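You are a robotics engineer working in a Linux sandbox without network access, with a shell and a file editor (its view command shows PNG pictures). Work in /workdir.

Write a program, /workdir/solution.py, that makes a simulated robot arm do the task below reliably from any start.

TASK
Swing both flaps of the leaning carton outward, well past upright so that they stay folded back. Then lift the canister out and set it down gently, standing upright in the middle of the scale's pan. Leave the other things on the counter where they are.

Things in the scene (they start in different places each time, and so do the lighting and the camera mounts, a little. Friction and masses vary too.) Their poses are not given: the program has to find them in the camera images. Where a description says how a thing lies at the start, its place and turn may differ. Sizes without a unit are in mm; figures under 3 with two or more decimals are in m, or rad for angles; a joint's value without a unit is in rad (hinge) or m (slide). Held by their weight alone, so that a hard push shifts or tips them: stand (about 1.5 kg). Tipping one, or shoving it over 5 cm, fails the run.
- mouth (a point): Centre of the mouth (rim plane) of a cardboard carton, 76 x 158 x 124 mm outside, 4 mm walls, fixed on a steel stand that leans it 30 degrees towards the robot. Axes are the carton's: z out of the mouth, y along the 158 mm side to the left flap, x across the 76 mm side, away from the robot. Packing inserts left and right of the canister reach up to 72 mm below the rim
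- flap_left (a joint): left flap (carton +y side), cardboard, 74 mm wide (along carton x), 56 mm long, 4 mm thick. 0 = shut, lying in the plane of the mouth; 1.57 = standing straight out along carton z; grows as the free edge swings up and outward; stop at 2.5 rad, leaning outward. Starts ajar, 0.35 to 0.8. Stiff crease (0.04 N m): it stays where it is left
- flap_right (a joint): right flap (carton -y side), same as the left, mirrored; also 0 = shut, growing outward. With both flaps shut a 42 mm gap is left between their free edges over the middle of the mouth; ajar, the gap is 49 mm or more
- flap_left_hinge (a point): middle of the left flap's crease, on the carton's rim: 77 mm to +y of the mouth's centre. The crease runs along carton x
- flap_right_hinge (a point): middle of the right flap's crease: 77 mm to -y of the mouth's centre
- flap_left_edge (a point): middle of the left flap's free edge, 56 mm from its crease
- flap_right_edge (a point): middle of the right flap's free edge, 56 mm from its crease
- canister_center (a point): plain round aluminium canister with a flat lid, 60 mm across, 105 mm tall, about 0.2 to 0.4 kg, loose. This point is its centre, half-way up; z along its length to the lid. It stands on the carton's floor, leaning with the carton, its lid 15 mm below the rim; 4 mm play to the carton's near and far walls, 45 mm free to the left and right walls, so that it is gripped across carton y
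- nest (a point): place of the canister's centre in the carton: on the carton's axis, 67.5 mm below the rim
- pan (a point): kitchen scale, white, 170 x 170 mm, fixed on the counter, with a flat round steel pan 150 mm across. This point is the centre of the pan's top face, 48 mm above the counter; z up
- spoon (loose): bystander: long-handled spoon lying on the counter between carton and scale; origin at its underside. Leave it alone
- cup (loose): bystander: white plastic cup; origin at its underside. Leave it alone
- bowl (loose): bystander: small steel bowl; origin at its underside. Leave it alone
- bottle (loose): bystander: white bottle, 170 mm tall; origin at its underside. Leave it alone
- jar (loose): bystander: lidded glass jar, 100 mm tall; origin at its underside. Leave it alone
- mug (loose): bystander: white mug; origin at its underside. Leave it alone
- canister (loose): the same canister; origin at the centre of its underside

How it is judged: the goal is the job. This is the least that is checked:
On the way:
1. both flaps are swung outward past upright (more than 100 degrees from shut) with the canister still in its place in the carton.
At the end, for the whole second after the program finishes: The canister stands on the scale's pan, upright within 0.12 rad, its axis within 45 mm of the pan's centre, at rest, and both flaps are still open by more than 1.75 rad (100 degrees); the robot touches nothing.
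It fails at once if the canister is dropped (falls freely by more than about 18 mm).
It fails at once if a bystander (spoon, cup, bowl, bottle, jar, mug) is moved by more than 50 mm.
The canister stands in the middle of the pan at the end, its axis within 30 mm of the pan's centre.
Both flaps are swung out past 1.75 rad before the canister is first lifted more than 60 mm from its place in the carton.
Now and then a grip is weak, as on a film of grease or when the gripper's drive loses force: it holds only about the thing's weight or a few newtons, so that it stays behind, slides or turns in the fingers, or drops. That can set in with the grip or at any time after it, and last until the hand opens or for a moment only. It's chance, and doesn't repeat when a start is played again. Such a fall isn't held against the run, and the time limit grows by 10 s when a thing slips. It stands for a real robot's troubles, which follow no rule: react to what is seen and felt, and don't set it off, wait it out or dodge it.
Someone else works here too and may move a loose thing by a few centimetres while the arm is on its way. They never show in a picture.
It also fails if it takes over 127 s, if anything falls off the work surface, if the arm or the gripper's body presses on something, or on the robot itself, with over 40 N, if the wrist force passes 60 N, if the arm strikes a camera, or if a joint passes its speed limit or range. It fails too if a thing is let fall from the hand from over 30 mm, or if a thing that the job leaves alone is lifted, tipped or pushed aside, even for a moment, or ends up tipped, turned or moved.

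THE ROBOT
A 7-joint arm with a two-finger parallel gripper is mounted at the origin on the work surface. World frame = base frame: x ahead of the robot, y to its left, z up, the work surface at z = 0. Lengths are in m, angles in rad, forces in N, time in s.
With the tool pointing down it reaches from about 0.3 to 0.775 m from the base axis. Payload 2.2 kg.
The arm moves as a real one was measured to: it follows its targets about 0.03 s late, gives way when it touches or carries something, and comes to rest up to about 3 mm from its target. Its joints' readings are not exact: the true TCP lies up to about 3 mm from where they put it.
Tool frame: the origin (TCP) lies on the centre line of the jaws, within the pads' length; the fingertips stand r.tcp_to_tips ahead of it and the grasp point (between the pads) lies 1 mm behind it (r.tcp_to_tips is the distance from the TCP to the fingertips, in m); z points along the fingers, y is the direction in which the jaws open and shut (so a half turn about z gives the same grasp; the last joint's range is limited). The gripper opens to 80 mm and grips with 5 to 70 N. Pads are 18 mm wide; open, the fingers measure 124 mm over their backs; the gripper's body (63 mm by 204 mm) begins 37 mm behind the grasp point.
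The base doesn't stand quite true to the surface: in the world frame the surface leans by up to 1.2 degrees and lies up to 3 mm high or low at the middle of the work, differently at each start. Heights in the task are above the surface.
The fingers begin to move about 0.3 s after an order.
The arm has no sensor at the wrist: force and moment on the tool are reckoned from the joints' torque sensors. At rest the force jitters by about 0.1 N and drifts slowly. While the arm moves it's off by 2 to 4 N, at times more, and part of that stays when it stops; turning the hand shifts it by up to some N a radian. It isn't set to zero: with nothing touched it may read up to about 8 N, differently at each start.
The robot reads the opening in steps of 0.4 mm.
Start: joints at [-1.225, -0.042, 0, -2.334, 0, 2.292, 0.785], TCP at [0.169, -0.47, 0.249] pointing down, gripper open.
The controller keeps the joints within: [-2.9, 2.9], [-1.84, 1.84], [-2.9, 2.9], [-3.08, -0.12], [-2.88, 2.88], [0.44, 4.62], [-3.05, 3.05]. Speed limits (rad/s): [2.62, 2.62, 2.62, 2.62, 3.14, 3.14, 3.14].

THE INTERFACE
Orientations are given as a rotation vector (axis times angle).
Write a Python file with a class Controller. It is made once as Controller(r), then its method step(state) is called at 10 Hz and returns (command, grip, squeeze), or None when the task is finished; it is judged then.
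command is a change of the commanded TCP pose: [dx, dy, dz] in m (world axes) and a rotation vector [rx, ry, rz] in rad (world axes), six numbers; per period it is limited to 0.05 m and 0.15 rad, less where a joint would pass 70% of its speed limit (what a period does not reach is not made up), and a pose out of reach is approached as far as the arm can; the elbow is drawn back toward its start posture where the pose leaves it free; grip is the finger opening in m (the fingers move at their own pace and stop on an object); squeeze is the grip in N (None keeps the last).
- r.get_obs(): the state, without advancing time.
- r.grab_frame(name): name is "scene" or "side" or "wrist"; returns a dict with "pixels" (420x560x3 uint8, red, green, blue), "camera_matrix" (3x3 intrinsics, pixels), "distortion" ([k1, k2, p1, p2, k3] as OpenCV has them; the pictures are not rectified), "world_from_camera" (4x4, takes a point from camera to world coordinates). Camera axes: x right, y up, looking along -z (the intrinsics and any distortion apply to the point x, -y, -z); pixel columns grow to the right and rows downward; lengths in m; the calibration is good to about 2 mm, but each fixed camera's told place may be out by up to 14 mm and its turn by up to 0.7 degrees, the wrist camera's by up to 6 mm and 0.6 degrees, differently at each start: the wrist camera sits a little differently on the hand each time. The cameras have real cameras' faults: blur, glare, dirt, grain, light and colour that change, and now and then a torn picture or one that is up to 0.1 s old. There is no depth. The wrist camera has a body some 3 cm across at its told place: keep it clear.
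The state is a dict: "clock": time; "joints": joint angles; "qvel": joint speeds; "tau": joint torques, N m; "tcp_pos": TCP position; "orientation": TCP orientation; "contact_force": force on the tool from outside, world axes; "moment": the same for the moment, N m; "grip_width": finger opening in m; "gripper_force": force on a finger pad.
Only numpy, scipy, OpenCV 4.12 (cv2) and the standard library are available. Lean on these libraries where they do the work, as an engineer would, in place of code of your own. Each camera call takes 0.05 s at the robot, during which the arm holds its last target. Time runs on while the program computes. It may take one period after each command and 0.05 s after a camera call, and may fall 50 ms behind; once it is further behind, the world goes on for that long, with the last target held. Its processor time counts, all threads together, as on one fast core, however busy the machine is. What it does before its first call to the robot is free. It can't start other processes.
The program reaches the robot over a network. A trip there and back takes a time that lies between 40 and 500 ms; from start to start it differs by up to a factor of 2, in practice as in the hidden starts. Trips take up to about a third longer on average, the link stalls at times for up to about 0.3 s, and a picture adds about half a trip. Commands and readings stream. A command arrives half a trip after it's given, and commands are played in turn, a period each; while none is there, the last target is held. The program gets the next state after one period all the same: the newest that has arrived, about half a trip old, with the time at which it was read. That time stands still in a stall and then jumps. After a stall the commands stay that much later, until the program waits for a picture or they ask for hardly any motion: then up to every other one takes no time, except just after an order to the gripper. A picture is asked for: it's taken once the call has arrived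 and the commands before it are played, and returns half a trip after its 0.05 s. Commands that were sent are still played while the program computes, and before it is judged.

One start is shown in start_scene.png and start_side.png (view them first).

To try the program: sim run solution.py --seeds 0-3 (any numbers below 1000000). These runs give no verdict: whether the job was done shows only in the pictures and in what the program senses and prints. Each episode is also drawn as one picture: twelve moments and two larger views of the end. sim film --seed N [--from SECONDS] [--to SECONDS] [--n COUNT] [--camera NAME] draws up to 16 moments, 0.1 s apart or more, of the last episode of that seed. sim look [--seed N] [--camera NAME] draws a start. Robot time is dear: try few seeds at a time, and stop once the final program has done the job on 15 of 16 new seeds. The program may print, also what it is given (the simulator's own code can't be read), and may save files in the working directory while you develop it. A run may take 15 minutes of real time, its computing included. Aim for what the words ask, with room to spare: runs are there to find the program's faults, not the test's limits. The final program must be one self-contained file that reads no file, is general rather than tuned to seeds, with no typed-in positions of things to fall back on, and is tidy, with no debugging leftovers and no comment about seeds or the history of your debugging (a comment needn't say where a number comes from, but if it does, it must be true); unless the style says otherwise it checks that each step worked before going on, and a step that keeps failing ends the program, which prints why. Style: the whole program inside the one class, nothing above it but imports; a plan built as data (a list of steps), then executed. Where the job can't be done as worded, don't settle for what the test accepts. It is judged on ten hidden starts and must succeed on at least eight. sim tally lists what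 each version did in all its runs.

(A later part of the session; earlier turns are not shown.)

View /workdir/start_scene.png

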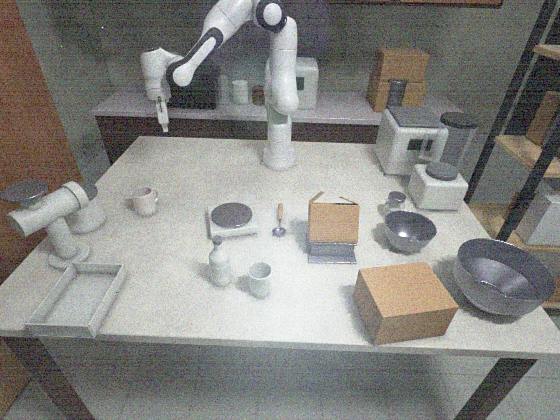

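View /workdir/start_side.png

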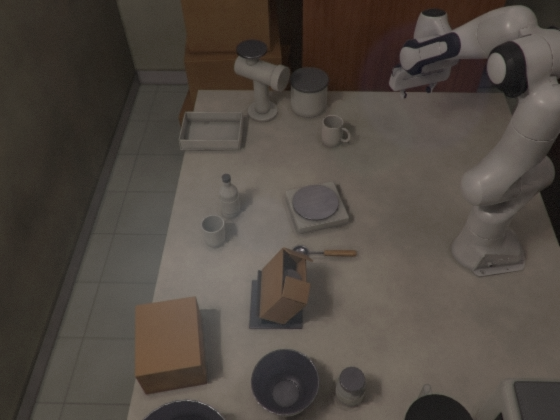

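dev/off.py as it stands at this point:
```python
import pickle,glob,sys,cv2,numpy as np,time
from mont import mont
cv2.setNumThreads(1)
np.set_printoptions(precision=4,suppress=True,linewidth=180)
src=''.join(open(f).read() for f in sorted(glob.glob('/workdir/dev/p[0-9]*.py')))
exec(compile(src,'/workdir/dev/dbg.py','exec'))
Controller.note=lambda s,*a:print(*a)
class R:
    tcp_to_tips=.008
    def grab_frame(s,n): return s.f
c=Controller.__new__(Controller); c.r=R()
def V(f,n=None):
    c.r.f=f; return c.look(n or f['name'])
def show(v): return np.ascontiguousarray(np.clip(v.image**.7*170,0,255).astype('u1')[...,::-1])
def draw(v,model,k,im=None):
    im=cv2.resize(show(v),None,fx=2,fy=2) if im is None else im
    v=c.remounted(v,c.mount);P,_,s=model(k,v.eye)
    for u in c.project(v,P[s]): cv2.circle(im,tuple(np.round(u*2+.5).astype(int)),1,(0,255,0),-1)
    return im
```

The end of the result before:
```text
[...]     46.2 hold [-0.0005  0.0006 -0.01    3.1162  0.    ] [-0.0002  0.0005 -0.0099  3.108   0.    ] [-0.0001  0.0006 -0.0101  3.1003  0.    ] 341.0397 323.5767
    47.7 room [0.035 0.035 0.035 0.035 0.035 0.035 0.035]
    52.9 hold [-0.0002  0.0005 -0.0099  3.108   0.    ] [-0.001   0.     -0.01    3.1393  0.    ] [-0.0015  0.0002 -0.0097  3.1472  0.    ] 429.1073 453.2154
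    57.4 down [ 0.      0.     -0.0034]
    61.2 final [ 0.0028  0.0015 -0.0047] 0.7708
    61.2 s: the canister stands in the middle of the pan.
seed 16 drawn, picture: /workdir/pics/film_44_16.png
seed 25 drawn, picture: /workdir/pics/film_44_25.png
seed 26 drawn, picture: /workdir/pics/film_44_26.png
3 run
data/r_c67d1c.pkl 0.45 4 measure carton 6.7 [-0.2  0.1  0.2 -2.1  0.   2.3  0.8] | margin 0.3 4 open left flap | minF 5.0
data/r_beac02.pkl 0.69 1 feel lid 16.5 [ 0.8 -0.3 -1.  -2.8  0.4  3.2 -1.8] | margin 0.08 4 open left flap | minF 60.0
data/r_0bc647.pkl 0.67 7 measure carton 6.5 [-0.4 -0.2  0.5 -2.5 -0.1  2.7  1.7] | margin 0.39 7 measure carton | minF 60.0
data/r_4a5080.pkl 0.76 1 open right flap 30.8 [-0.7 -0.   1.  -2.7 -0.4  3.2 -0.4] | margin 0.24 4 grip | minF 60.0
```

```bash
cd /workdir; cat > dev/lg2.py <<'E'
from off import *
F,L=pickle.load(open(sys.argv[1],'rb'));st=int(sys.argv[4])
k=F[-1]['vars']['carton'];A=c.carton_axes(k).inv()
for t,s,p in [l for l in L if float(sys.argv[2])<l[1]['clock']<float(sys.argv[3])][::st]:
    print(t[:10],'%.1f'%s['clock'],(A.apply(p-k[:3])*1e3).round(0),(A.apply(s['tcp_pos']-k[:3])*1e3).round(0),A.apply(s['contact_force']).round(0),s['joints'].round(2),(abs(s['qvel']).max()/2.62).round(2))
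E
python3 dev/lg2.py data/r_4a5080.pkl 11 51 3; python3 dev/lg2.py data/r_beac02.pkl 16 23 3;  python3 dev/lg2.py data/r_beac02.pkl 39 48 3
```

```text
feel lid 12.1 [  9. -10. 134.] [ 11. -13. 145.] [ 1.  0. -2.] [ 0.48 -0.32 -0.11 -2.76 -0.24  2.96 -0.54] 0.0
feel lid 12.4 [ 3. -4. 95.] [ 10. -13. 144.] [ 1. -0. -1.] [ 0.48 -0.32 -0.1  -2.76 -0.24  2.96 -0.54] 0.03
feel lid 12.7 [ 0. -0. 73.] [  4.  -7. 114.] [ 1. -0.  1.] [ 0.43 -0.21 -0.05 -2.75 -0.25  3.05 -0.51] 0.22
feel lid 13.0 [ 0. -0. 73.] [-1. -2. 78.] [-0. -1. -1.] [ 0.27 -0.07  0.09 -2.71 -0.42  3.15 -0.36] 0.33
feel lid 13.2 [ 0. -0. 73.] [-0. -2. 73.] [ 0. -1.  0.] [ 0.2  -0.05  0.14 -2.69 -0.51  3.17 -0.28] 0.01
feel lid 13.6 [ 0.  0. 71.] [-0. -1. 73.] [ 1. -1. -0.] [ 0.2  -0.05  0.14 -2.69 -0.51  3.17 -0.28] 0.0
feel lid 13.9 [ 0. -0. 44.] [-0. -0. 73.] [ 1. -1. -1.] [ 0.19 -0.05  0.15 -2.69 -0.52  3.17 -0.27] 0.09
feel lid 14.2 [ 0.  0. 12.] [-1.  1. 65.] [ 1. -0. -0.] [ 0.12 -0.02  0.2  -2.66 -0.71  3.17 -0.1 ] 0.66
feel lid 14.5 [ 0. -0.  3.] [-1. -1. 29.] [-1. -1. -0.] [ 0.16  0.14  0.09 -2.5  -1.25  3.18  0.37] 0.48
feel lid 14.8 [ 0. -0.  1.] [-0. -0.  5.] [-0. -1. -1.] [ 0.26  0.23 -0.02 -2.4  -1.49  3.19  0.62] 0.1
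feel lid 15.1 [ 0. -0. -2.] [-0. -0.  3.] [ 0. -2. -1.] [ 0.27  0.24 -0.03 -2.39 -1.52  3.2   0.65] 0.03
feel lid 15.4 [ 0. -0. -4.] [-0. -0.  1.] [ 0. -1. -1.] [ 0.28  0.25 -0.04 -2.38 -1.54  3.2   0.67] 0.03
feel lid 15.7 [ 0. -0. -7.] [-0. -0. -2.] [-0. -0. -1.] [ 0.28  0.26 -0.04 -2.37 -1.56  3.2   0.7 ] 0.03
feel lid 16.0 [ 0. -0. -9.] [-0. -0. -4.] [-1. -1. -1.] [ 0.28  0.26 -0.04 -2.36 -1.58  3.2   0.72] 0.03
feel lid 16.3 [  0.  -0. -11.] [-0. -0. -6.] [-0. -1.  2.] [ 0.28  0.27 -0.04 -2.35 -1.6   3.2   0.74] 0.03
feel lid 16.6 [  0.  -0. -11.] [ 0. -0. -6.] [-1. -1.  6.] [ 0.27  0.27 -0.02 -2.34 -1.63  3.2   0.76] 0.03
feel lid 16.9 [  0.  -0. -11.] [ 1. -0. -7.] [-1. -1.  9.] [ 0.25  0.28 -0.01 -2.33 -1.64  3.2   0.77] 0.02
feel lid 17.2 [ 0. -0. -8.] [ 2.  0. -7.] [-1. -1.  9.] [ 0.24  0.28  0.01 -2.33 -1.64  3.19  0.77] 0.02
open left  17.5 [ 0. -0.  1.] [ 2.  0. -7.] [-1. -1.  8.] [ 0.22  0.28  0.02 -2.33 -1.64  3.19  0.77] 0.02
open left  17.8 [ 0. 15.  8.] [ 1.  0. -7.] [-0. -0. -2.] [ 0.22  0.27  0.03 -2.34 -1.61  3.19  0.74] 0.05
open left  18.1 [ 0. 18.  9.] [ 2.  2. 10.] [ 2. -2. -1.] [ 0.21  0.22  0.04 -2.41 -1.49  3.19  0.61] 0.11
open left  18.4 [ 0. 20. 14.] [ 0. 19.  9.] [ 0.  1. -1.] [ 0.25  0.21  0.04 -2.41 -1.48  3.16  0.64] 0.01
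open left  18.7 [-0. 25. 23.] [ 1. 19. 10.] [ 0. -1. -2.] [ 0.26  0.21  0.03 -2.41 -1.46  3.17  0.62] 0.06
open left  19.0 [ 0. 33. 33.] [ 1. 21. 16.] [ 1. -2. -2.] [ 0.27  0.18  0.02 -2.44 -1.4   3.17  0.57] 0.1
open left  19.3 [-0. 45. 43.] [ 1. 27. 27.] [ 0. -2. -2.] [ 0.29  0.14  0.02 -2.48 -1.31  3.16  0.49] 0.12
open left  19.6 [ 0. 60. 49.] [ 1. 38. 38.] [ 0. -2. -2.] [ 0.32  0.1   0.03 -2.52 -1.21  3.14  0.42] 0.11
open left  19.8 [ 0. 75. 49.] [ 1. 48. 45.] [-0. -2. -2.] [ 0.34  0.08  0.03 -2.54 -1.15  3.13  0.39] 0.08
open left  20.2 [ 0. 88. 45.] [ 0. 64. 50.] [ 2. -2. -2.] [ 0.38  0.06  0.04 -2.55 -1.11  3.1   0.39] 0.05
open left  20.5 [ 0. 96. 40.] [-0. 79. 50.] [ 1. -2. -2.] [ 0.42  0.06  0.04 -2.54 -1.13  3.08  0.43] 0.08
open left  20.8 [  0. 100.  36.] [-0. 92. 44.] [ 1. -2. -0.] [ 0.45  0.08  0.03 -2.51 -1.17  3.07  0.5 ] 0.07
open left  21.1 [  0. 100.  36.] [-0. 98. 39.] [ 0. -1.  0.] [ 0.48  0.11  0.01 -2.49 -1.2   3.06  0.54] 0.04
open left  21.4 [ 0. 87. 57.] [ -0. 100.  36.] [ 0. -1.  1.] [ 0.5   0.12 -0.01 -2.48 -1.22  3.06  0.56] 0.02
open left  21.7 [ 0. 54. 74.] [ 1. 97. 40.] [ 1. -1. -3.] [ 0.51  0.1  -0.02 -2.49 -1.18  3.06  0.53] 0.18
open left  22.0 [-0. 15. 74.] [ 2. 76. 72.] [ 1.  0. -0.] [ 0.49 -0.03 -0.02 -2.6  -0.95  3.06  0.27] 0.32
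open left  22.3 [-0. -0. 74.] [ 1. 37. 74.] [ 1. -0. -2.] [ 0.45 -0.05 -0.06 -2.64 -0.84  3.1   0.09] 0.28
open left  22.6 [-0. -0. 74.] [ 1.  5. 74.] [-0. -1. -1.] [ 0.44 -0.05 -0.11 -2.67 -0.68  3.14 -0.12] 0.19
open left  22.9 [-0. -0. 74.] [ 0.  0. 74.] [ 1. -1. -1.] [ 0.43 -0.05 -0.1  -2.68 -0.63  3.15 -0.18] 0.04
open right 23.2 [-0. -0. 70.] [ 0.  0. 74.] [ 1. -1. -1.] [ 0.4  -0.05 -0.07 -2.68 -0.62  3.15 -0.18] 0.03
open right 23.5 [-0. -0. 52.] [-0. -0. 74.] [ 0. -1. -1.] [ 0.38 -0.05 -0.05 -2.68 -0.61  3.16 -0.2 ] 0.04
open right 23.8 [ 0. -0. 25.] [-2.  0. 66.] [ 1. -1.  0.] [ 0.32 -0.02 -0.01 -2.66 -0.71  3.17 -0.11] 0.33
open right 24.1 [ 0. -0. -0.] [-2. -1. 42.] [ 1. -1.  1.] [ 0.32  0.08 -0.05 -2.57 -1.04  3.19  0.19] 0.44
open right 24.4 [ -0. -13.  -0.] [-2. -0. 16.] [ 2. -0.  1.] [ 0.45  0.19 -0.2  -2.46 -1.32  3.23  0.47] 0.37
open right 24.7 [ -0. -15.   0.] [ 0. -5. -2.] [-0. -1. -1.] [ 0.53  0.27 -0.3  -2.37 -1.52  3.26  0.68] 0.05
open right 25.0 [ -0. -16.   5.] [ -0. -14.   0.] [ 0. -0. -1.] [ 0.51  0.27 -0.31 -2.37 -1.52  3.28  0.65] 0.0
open right 25.3 [  0. -20.  14.] [  0. -15.   2.] [-0.  0. -1.] [ 0.5   0.26 -0.29 -2.38 -1.48  3.28  0.61] 0.11
open right 25.6 [ -0. -26.  24.] [  0. -17.   9.] [ 1. -0. -2.] [ 0.46  0.23 -0.26 -2.42 -1.37  3.27  0.49] 0.18
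open right 25.8 [  0. -35.  35.] [  0. -20.  15.] [ 1.  0. -2.] [ 0.42  0.2  -0.23 -2.46 -1.27  3.26  0.38] 0.22
open right 26.2 [ -0. -48.  45.] [  0. -27.  27.] [ 0.  1. -2.] [ 0.33  0.15 -0.13 -2.52 -1.08  3.25  0.18] 0.24
open right 26.5 [ -0. -63.  50.] [  1. -38.  38.] [ 0.  0. -1.] [ 0.19  0.1   0.01 -2.58 -0.86  3.24 -0.05] 0.34
open right 26.8 [ -0. -78.  49.] [  1. -50.  46.] [ 1.  1. -2.] [-0.09  0.07  0.31 -2.64 -0.55  3.24 -0.36] 0.55
open right 27.1 [ -0. -89.  44.] [ -0. -67.  51.] [-0.  0. -2.] [-0.5   0.05  0.73 -2.66 -0.3   3.23 -0.61] 0.35
open right 27.4 [  0. -96.  39.] [ -1. -79.  50.] [1. 1. 0.] [-0.62  0.07  0.83 -2.66 -0.26  3.23 -0.67] 0.05
open right 27.7 [   0. -100.   35.] [ -1. -91.  45.] [1. 1. 0.] [-0.56  0.1   0.74 -2.65 -0.26  3.24 -0.7 ] 0.12
open right 28.0 [   0. -100.   36.] [ -1. -98.  40.] [1. 0. 1.] [-0.48  0.12  0.66 -2.63 -0.25  3.24 -0.73] 0.08
open right 28.3 [ -0. -87.  57.] [  -1. -100.   37.] [ 1. -1.  1.] [-0.44  0.13  0.62 -2.63 -0.24  3.25 -0.74] 0.03
open right 28.6 [ -0. -54.  74.] [  1. -97.  38.] [ 2. -0. -1.] [-0.49  0.12  0.67 -2.63 -0.22  3.25 -0.75] 0.32
open right 28.8 [ -0. -15.  74.] [  1. -91.  54.] [ 0. -2. -1.] [-0.88  0.08  1.08 -2.66 -0.21  3.22 -0.75] 0.7
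open right 29.2 [-0. -0. 74.] [  1. -58.  61.] [-0. -2. -2.] [-1.27  0.05  1.53 -2.68 -0.24  3.21 -0.64] 0.26
open right 29.5 [-0. -0. 74.] [  0. -22.  61.] [-0. -1. -1.] [-1.32  0.    1.61 -2.67 -0.52  3.21 -0.32] 0.29
open right 29.8 [-0. -0. 74.] [  1. -11.  61.] [ 0. -2. -1.] [-1.19 -0.01  1.5  -2.67 -0.58  3.2  -0.24] 0.2
open right 30.1 [-0. -0. 74.] [  1. -11.  61.] [-1. -1. -1.] [-1.03 -0.01  1.35 -2.67 -0.51  3.2  -0.29] 0.14
open right 30.4 [ 0. -2. 72.] [  1. -11.  61.] [-0. -1. -1.] [-0.97 -0.02  1.31 -2.68 -0.42  3.21 -0.37] 0.08
open right 30.7 [-0. -0. 74.] [  1. -13.  61.] [-0. -2. -0.] [-0.87 -0.02  1.2  -2.68 -0.39  3.21 -0.4 ] 0.7
open right 31.0 [-0. -0. 74.] [ 1.  0. 70.] [-1. -1. -0.] [-0.36 -0.06  0.77 -2.71 -0.16  3.19 -0.55] 0.23
open right 31.3 [-0. -0. 74.] [-1. -5. 70.] [ 1. -2. -1.] [-0.35 -0.06  0.74 -2.71 -0.19  3.19 -0.54] 0.04
open right 31.6 [-0. -1. 73.] [-1. -4. 70.] [ 1. -2. -2.] [-0.33 -0.06  0.72 -2.71 -0.21  3.19 -0.51] 0.04
open right 31.9 [-0. -0. 74.] [-1. -4. 71.] [ 1. -2. -1.] [-0.31 -0.06  0.69 -2.71 -0.24  3.19 -0.49] 0.03
open right 32.2 [-0. -0. 74.] [ 1.  0. 73.] [ 1. -1. -2.] [-0.21 -0.07  0.61 -2.71 -0.21  3.18 -0.51] 0.11
open right 32.5 [-0. -0. 74.] [ 1. -1. 74.] [ 0. -1. -1.] [-0.19 -0.07  0.59 -2.71 -0.21  3.18 -0.51] 0.03
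check flap 32.8 [-1. -0. 78.] [ 0. -1. 74.] [ 0.  0. -1.] [-0.17 -0.07  0.57 -2.71 -0.24  3.18 -0.49] 0.03
check flap 33.0 [-4.  0. 91.] [ 0.  0. 74.] [ 1. -0. -0.] [-0.16 -0.07  0.55 -2.71 -0.25  3.18 -0.47] 0.04
check flap 33.4 [ -9.  -0. 108.] [-1.  0. 79.] [ 0. -0. -4.] [-0.04 -0.09  0.46 -2.72 -0.13  3.17 -0.43] 0.24
check flap 33.7 [-13.  -0. 126.] [-5. -0. 93.] [ 2. -1. -1.] [ 0.08 -0.15  0.38 -2.75  0.06  3.13 -0.29] 0.24
check flap 34.0 [-17.  -0. 140.] [ -9.  -0. 110.] [ 1. -1. -2.] [ 0.13 -0.22  0.36 -2.78  0.21  3.09 -0.07] 0.33
check flap 34.3 [-19.   0. 147.] [-13.  -1. 127.] [ 1. -1. -2.] [ 0.15 -0.3   0.36 -2.81  0.33  3.03  0.18] 0.32
check flap 34.6 [-19.   0. 148.] [-17.  -0. 140.] [ 1. -1. -1.] [ 0.16 -0.36  0.37 -2.82  0.4   2.99  0.39] 0.21
find canis 35.7 [-19.   0. 148.] [-19.   1. 147.] [ 1. -0. -1.] [ 0.18 -0.39  0.35 -2.84  0.4   2.97  0.52] 0.0
find canis 36.0 [-19.   0. 148.] [-19.   1. 147.] [ 0. -0. -1.] [ 0.18 -0.39  0.35 -2.84  0.39  2.97  0.53] 0.02
grip 36.9 [-18.  -0. 138.] [-20.   1. 148.] [ 1. -0. -1.] [ 0.2  -0.39  0.32 -2.84  0.35  2.97  0.56] 0.0
grip 37.2 [-11.  -0.  97.] [-20.   1. 147.] [ 1. -0.  0.] [ 0.2  -0.38  0.31 -2.84  0.35  2.98  0.56] 0.04
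grip 37.5 [-4. -0. 57.] [-16.   1. 114.] [ 0. -1. -1.] [ 0.2  -0.24  0.31 -2.8   0.3   3.08  0.58] 0.23
grip 37.8 [-3. -0. 47.] [-8.  3. 71.] [ 0.  0. -2.] [ 0.02 -0.06  0.44 -2.73  0.1   3.19  0.73] 0.68
grip 38.1 [-3. -0. 47.] [-1.  2. 59.] [ 1.  0. -1.] [-0.22  0.01  0.55 -2.67 -0.52  3.2   1.23] 0.52
grip 38.4 [-3. -0. 47.] [-1.  3. 56.] [ 1. -0. -0.] [-0.15  0.02  0.48 -2.66 -0.56  3.2   1.26] 0.08
grip 38.7 [-2.  0. 49.] [-1.  2. 56.] [ 1. -0. -1.] [-0.09  0.02  0.42 -2.66 -0.54  3.2   1.24] 0.08
grip 39.0 [-3. -0. 47.] [-2.  2. 56.] [ 1.  1. -1.] [-0.03  0.02  0.36 -2.66 -0.58  3.2   1.27] 0.31
grip 39.3 [-3. -0. 47.] [-4. -1. 46.] [ 0.  0. -3.] [ 0.07  0.06  0.21 -2.61 -0.83  3.21  1.48] 0.08
grip 39.5 [-3. -0. 47.] [-3.  0. 47.] [ 0.  0. -2.] [ 0.11  0.06  0.18 -2.62 -0.81  3.21  1.46] 0.06
grip 39.9 [-3. -0. 47.] [-3.  0. 47.] [ 1.  0. -2.] [ 0.16  0.06  0.13 -2.62 -0.78  3.21  1.44] 0.05
grip 40.2 [-3. -0. 28.] [-3.  0. 47.] [ 1.  0. -2.] [ 0.21  0.06  0.09 -2.62 -0.76  3.22  1.42] 0.05
grip 40.5 [-3. -0. -1.] [-4. -1. 46.] [ 2.  0. -1.] [ 0.25  0.06  0.03 -2.63 -0.76  3.22  1.42] 0.21
grip 40.7 [-3. -0. -6.] [-5. -1. 20.] [ 2. -1.  0.] [ 0.5   0.17 -0.25 -2.53 -1.02  3.27  1.67] 0.46
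grip 41.1 [ -3.  -0. -11.] [-3.  0. -3.] [1. 0. 0.] [ 0.69  0.27 -0.44 -2.49 -0.97  3.34  1.67] 0.14
grip 41.4 [ -3.  -0. -15.] [-3. -1. -7.] [ 2.  0. -0.] [ 0.7   0.28 -0.43 -2.51 -0.85  3.35  1.56] 0.13
grip 41.7 [ -3.  -0. -20.] [ -3.  -0. -11.] [ 1. -0.  0.] [ 0.7   0.29 -0.41 -2.51 -0.76  3.36  1.48] 0.12
grip 42.0 [ -3.  -0. -23.] [ -3.  -0. -16.] [ 1. -1.  0.] [ 0.68  0.3  -0.38 -2.52 -0.67  3.36  1.4 ] 0.11
grip 42.3 [ -3.  -0. -23.] [ -3.  -0. -20.] [ 1. -1.  1.] [ 0.67  0.31 -0.35 -2.52 -0.6   3.37  1.34] 0.09
grip 42.6 [ -3.  -0. -23.] [ -3.  -0. -23.] [ 1. -1.  1.] [ 0.65  0.32 -0.32 -2.52 -0.52  3.37  1.27] 0.08
grip 42.9 [ -3.  -0. -23.] [ -3.  -0. -23.] [ 0. -1.  1.] [ 0.63  0.31 -0.3  -2.53 -0.47  3.37  1.22] 0.07
grip 43.2 [ -3.  -0. -23.] [ -3.  -0. -23.] [ 0. -1.  1.] [ 0.62  0.31 -0.27 -2.53 -0.42  3.37  1.18] 0.06
grip 43.5 [ -3.  -0. -23.] [ -3.  -0. -23.] [ 0. -1.  1.] [ 0.61  0.31 -0.25 -2.54 -0.37  3.37  1.14] 0.06
grip 43.8 [ -3.  -0. -23.] [ -3.  -0. -23.] [ 1. -1.  1.] [ 0.6   0.31 -0.23 -2.54 -0.33  3.37  1.1 ] 0.05
lift 44.0 [ -3.  -0. -21.] [ -3.  -0. -23.] [ 1. -1.  1.] [ 0.59  0.31 -0.21 -2.54 -0.29  3.37  1.07] 0.05
lift 45.0 [-3. -0.  1.] [ -3.  -0. -23.] [ 1. -1.  1.] [ 0.57  0.3  -0.19 -2.54 -0.24  3.37  1.02] 0.0
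lift 45.2 [-3. -0. 17.] [ -3.  -0. -16.] [ 1. -0. -5.] [ 0.57  0.28 -0.18 -2.56 -0.22  3.36  1.  ] 0.11
lift 45.6 [-3. -0. 17.] [-3. -0. 14.] [-0.  0. -5.] [ 0.58  0.17 -0.19 -2.62 -0.19  3.31  0.96] 0.07
lift 46.7 [-3. -0. 32.] [-3. -1. 17.] [ 1.  0. -4.] [ 0.59  0.16 -0.19 -2.63 -0.15  3.31  0.93] 0.0
lift 47.1 [-3. -0. 69.] [-3. -1. 20.] [ 1.  0. -6.] [ 0.59  0.15 -0.19 -2.63 -0.14  3.3   0.92] 0.07
lift 47.4 [ -3.  -0. 107.] [-2.  1. 49.] [-0.  1. -4.] [ 0.83  0.04 -0.43 -2.68 -0.17  3.24  0.94] 0.7
lift 47.6 [ -3.  -0. 122.] [-2.  1. 60.] [ 0. -1. -6.] [ 0.97  0.   -0.63 -2.68 -0.45  3.21  1.16] 0.78
carry 48.0 [  7.  -0. 140.] [ -2.  -0. 105.] [-1.  0. -4.] [ 0.86 -0.19 -0.55 -2.72 -0.64  3.06  1.28] 0.11
carry 48.2 [ 32.  -8. 184.] [ -2.  -0. 115.] [-0. -0. -4.] [ 0.82 -0.24 -0.5  -2.74 -0.61  3.03  1.25] 0.07
carry 48.6 [ 31. -94. 184.] [  9.  -0. 134.] [-1. -1. -5.] [ 0.8  -0.3  -0.44 -2.72 -0.5   2.92  1.21] 0.29
carry 48.8 [  19. -183.  164.] [ 33.  -8. 178.] [1. 4. 0.] [ 0.78 -0.41 -0.39 -2.64 -0.39  2.68  1.18] 0.27
carry 49.1 [ -20. -240.   96.] [ 28. -97. 176.] [-1.  1. -3.] [ 0.7  -0.38 -0.48 -2.58 -0.29  2.59  1.03] 0.18
carry 49.4 [ -44. -298.   56.] [  16. -189.  161.] [-0. -2. -1.] [ 0.62 -0.25 -0.58 -2.46 -0.16  2.5   0.88] 0.33
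carry 49.8 [ -45. -344.   56.] [ -31. -250.   78.] [-1. -1. -2.] [ 0.56  0.08 -0.62 -2.39  0.12  2.59  0.71] 0.33
set down 50.1 [ -45. -353.   56.] [ -48. -304.   46.] [-1. -0. -6.] [ 0.42  0.26 -0.56 -2.26  0.25  2.55  0.62] 0.21
set down 50.4 [ -45. -353.   56.] [ -46. -346.   50.] [-2.  0. -3.] [ 0.3   0.32 -0.52 -2.13  0.25  2.45  0.62] 0.11
set down 50.7 [ -45. -353.   56.] [ -45. -352.   48.] [-2.  0. -3.] [ 0.24  0.34 -0.46 -2.11  0.23  2.44  0.63] 0.07
set down 51.0 [ -45. -353.   56.] [ -45. -353.   48.] [-2.  0. -3.] [ 0.18  0.33 -0.41 -2.11  0.2   2.44  0.65] 0.06
feel lid 16.1 [ 0. -0. 25.] [-1. -0. 75.] [ 3.  5. -0.] [ 0.37 -0.38 -0.7  -2.89  0.28  3.04 -1.62] 0.02
feel lid 16.3 [ 0. -0.  8.] [-2. -0. 64.] [4. 5. 1.] [ 0.48 -0.35 -0.79 -2.88  0.33  3.07 -1.67] 0.4
feel lid 16.7 [ 0. -0.  5.] [ 0.  1. 22.] [3. 6. 0.] [ 1.07 -0.29 -1.32 -2.81  0.49  3.21 -1.8 ] 0.58
feel lid 16.9 [ 0. -0.  3.] [0. 0. 7.] [4. 5. 2.] [ 1.29 -0.3  -1.53 -2.79  0.49  3.26 -1.81] 0.05
feel lid 17.2 [-0. -0.  0.] [-0. -1.  6.] [3. 6. 1.] [ 1.31 -0.31 -1.55 -2.79  0.47  3.26 -1.8 ] 0.05
feel lid 17.6 [-0. -0. -2.] [-0. -1.  3.] [4. 6. 1.] [ 1.35 -0.31 -1.6  -2.78  0.45  3.27 -1.78] 0.04
feel lid 17.9 [-0. -0. -4.] [-0. -1.  1.] [4. 6. 1.] [ 1.38 -0.31 -1.63 -2.78  0.43  3.27 -1.77] 0.04
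feel lid 18.1 [-0. -0. -7.] [-0. -1. -2.] [4. 6. 2.] [ 1.41 -0.32 -1.66 -2.78  0.42  3.28 -1.76] 0.04
feel lid 18.4 [-0. -0. -9.] [-0. -1. -4.] [4. 6. 1.] [ 1.43 -0.32 -1.68 -2.78  0.41  3.29 -1.75] 0.04
feel lid 18.8 [-0. -0. -9.] [ 1. -1. -6.] [ 4.  7. 14.] [ 1.47 -0.32 -1.71 -2.77  0.4   3.3  -1.74] 0.03
feel lid 19.0 [-0. -0. -9.] [ 4. -2. -7.] [ 6.  8. 19.] [ 1.49 -0.33 -1.74 -2.77  0.39  3.31 -1.74] 0.03
feel lid 19.4 [-0. -0. -8.] [ 4. -2. -7.] [ 6.  9. 19.] [ 1.49 -0.33 -1.74 -2.77  0.39  3.31 -1.73] 0.01
open left  19.6 [-0. -0.  1.] [ 4. -2. -7.] [ 6.  8. 18.] [ 1.49 -0.33 -1.74 -2.77  0.38  3.31 -1.73] 0.01
open left  19.9 [ 0. 12. 13.] [ 3. -2. -7.] [7. 6. 4.] [ 1.49 -0.33 -1.74 -2.77  0.38  3.3  -1.73] 0.03
open left  20.2 [ 0. 20. 14.] [ 2. -1.  1.] [ 4.  6. -1.] [ 1.37 -0.32 -1.63 -2.79  0.37  3.28 -1.72] 0.38
open left  20.5 [ 0. 22. 18.] [-0.  6. 14.] [4. 3. 0.] [ 1.18 -0.3  -1.44 -2.82  0.36  3.25 -1.69] 0.11
open left  20.8 [-0. 26. 25.] [ 0. 19. 14.] [4. 5. 0.] [ 1.18 -0.29 -1.4  -2.84  0.36  3.27 -1.66] 0.03
open left  21.1 [-0. 35. 35.] [ 1. 21. 18.] [ 3.  5. -1.] [ 1.11 -0.29 -1.33 -2.85  0.36  3.26 -1.65] 0.14
open left  21.4 [-0. 47. 44.] [ 1. 25. 25.] [ 3.  4. -1.] [ 1.   -0.29 -1.22 -2.86  0.36  3.24 -1.64] 0.21
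open left  21.8 [-0. 63. 50.] [ 0. 35. 36.] [ 4.  5. -1.] [ 0.79 -0.29 -0.99 -2.9   0.35  3.22 -1.6 ] 0.25
open left  22.1 [-0. 78. 49.] [ 0. 47. 45.] [ 3.  5. -0.] [ 0.63 -0.31 -0.81 -2.93  0.35  3.2  -1.56] 0.22
open left  22.3 [-0. 90. 44.] [ 0. 62. 49.] [ 3.  4. -1.] [ 0.54 -0.32 -0.68 -2.95  0.34  3.19 -1.51] 0.11
open left  22.6 [ 0. 97. 38.] [ 0. 77. 49.] [ 2.  3. -1.] [ 0.53 -0.32 -0.62 -2.97  0.35  3.21 -1.47] 0.03
open left  22.9 [ -0. 100.  35.] [ 0. 89. 44.] [ 2.  4. -1.] [ 0.57 -0.31 -0.62 -2.98  0.37  3.24 -1.45] 0.09
grip 39.0 [ -2.  -2. -20.] [ -2.  -2. -10.] [5. 2. 1.] [ 0.15  0.07 -0.27 -2.59  1.57  2.96 -1.11] 0.04
grip 39.4 [ -2.  -2. -23.] [ -2.  -2. -16.] [5. 3. 1.] [ 0.11  0.09 -0.24 -2.57  1.6   2.95 -1.13] 0.03
grip 39.6 [ -2.  -2. -23.] [ -2.  -2. -20.] [5. 2. 1.] [ 0.09  0.11 -0.21 -2.56  1.63  2.95 -1.16] 0.03
grip 39.9 [ -2.  -2. -23.] [ -2.  -2. -22.] [5. 2. 0.] [ 0.07  0.11 -0.19 -2.55  1.64  2.95 -1.17] 0.03
grip 40.3 [ -2.  -2. -23.] [ -2.  -2. -23.] [6. 2. 0.] [ 0.05  0.11 -0.17 -2.55  1.64  2.95 -1.17] 0.02
grip 40.5 [ -2.  -2. -23.] [ -2.  -2. -23.] [5. 2. 1.] [ 0.04  0.11 -0.16 -2.55  1.64  2.96 -1.17] 0.02
grip 40.9 [ -2.  -2. -23.] [ -2.  -2. -23.] [5. 2. 0.] [ 0.02  0.11 -0.14 -2.55  1.64  2.96 -1.17] 0.02
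grip 41.2 [ -2.  -2. -23.] [ -2.  -2. -23.] [6. 3. 1.] [ 0.01  0.11 -0.13 -2.55  1.64  2.96 -1.17] 0.02
lift 41.5 [ -2.  -2. -21.] [ -2.  -2. -23.] [5. 3. 3.] [-0.    0.11 -0.11 -2.55  1.64  2.96 -1.17] 0.01
lift 42.4 [-2. -2.  1.] [ -2.  -2. -23.] [5. 3. 2.] [-0.02  0.11 -0.1  -2.55  1.64  2.96 -1.17] 0.0
lift 42.7 [-2. -2. 17.] [ -1.  -3. -15.] [ 5.  1. -5.] [-0.03  0.09 -0.1  -2.57  1.59  2.96 -1.13] 0.17
lift 43.0 [-2. -2. 17.] [-2. -2. 13.] [ 4.  1. -4.] [-0.04 -0.02 -0.09 -2.65  1.42  2.96 -0.98] 0.15
lift 44.2 [-2. -2. 32.] [-2. -2. 17.] [ 5.  1. -4.] [-0.06 -0.04 -0.08 -2.67  1.39  2.96 -0.94] 0.0
lift 44.5 [-2. -2. 69.] [-2. -2. 19.] [ 4.  2. -5.] [-0.06 -0.05 -0.08 -2.67  1.36  2.96 -0.92] 0.14
lift 44.6 [ -2.  -2. 107.] [-1. -3. 32.] [ 4.  2. -2.] [-0.07 -0.1  -0.08 -2.7   1.28  2.96 -0.85] 0.16
lift 45.1 [ -2.  -2. 122.] [-2. -2. 74.] [ 5.  1. -4.] [-0.15 -0.28 -0.06 -2.81  0.97  2.9  -0.59] 0.1
carry 45.3 [  7.  -2. 137.] [ -2.  -3. 108.] [ 5.  2. -3.] [-0.25 -0.42 -0.03 -2.86  0.78  2.81 -0.44] 0.2
carry 45.7 [ 32.  -3. 181.] [ -2.  -2. 121.] [ 5.  2. -3.] [-0.29 -0.48 -0.02 -2.87  0.71  2.76 -0.38] 0.03
carry 45.9 [ 79.  49. 159.] [  5.  -2. 133.] [ 2.  2. -4.] [-0.32 -0.51  0.   -2.86  0.64  2.7  -0.32] 0.18
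carry 46.3 [138. 116. 126.] [ 34.  -1. 182.] [ 2. -1.  2.] [-0.41 -0.62  0.05 -2.77  0.47  2.48 -0.17] 0.21
carry 46.5 [167. 175.  58.] [ 79.  56. 154.] [ 4.  2. -3.] [-0.35 -0.53  0.2  -2.69  0.42  2.48  0.04] 0.29
carry 46.8 [163. 214. -29.] [123. 104. 133.] [ 3.  1. -2.] [-0.32 -0.42  0.31 -2.58  0.35  2.46  0.22] 0.35
carry 47.1 [195. 262. -69.] [163. 175.  62.] [ 4.  2. -3.] [-0.29 -0.14  0.46 -2.39  0.15  2.47  0.51] 0.4
carry 47.5 [226. 297. -86.] [159. 219. -34.] [ 3.  2. -3.] [-0.2   0.18  0.46 -2.25 -0.11  2.54  0.76] 0.34
carry 47.8 [237. 310. -92.] [195. 266. -70.] [ 5.  2. -3.] [-0.06  0.36  0.41 -2.02 -0.2   2.42  0.87] 0.34
set down 48.0 [237. 310. -92.] [219. 294. -87.] [ 3.  3. -4.] [ 0.04  0.46  0.36 -1.85 -0.21  2.32  0.9 ] 0.23
```

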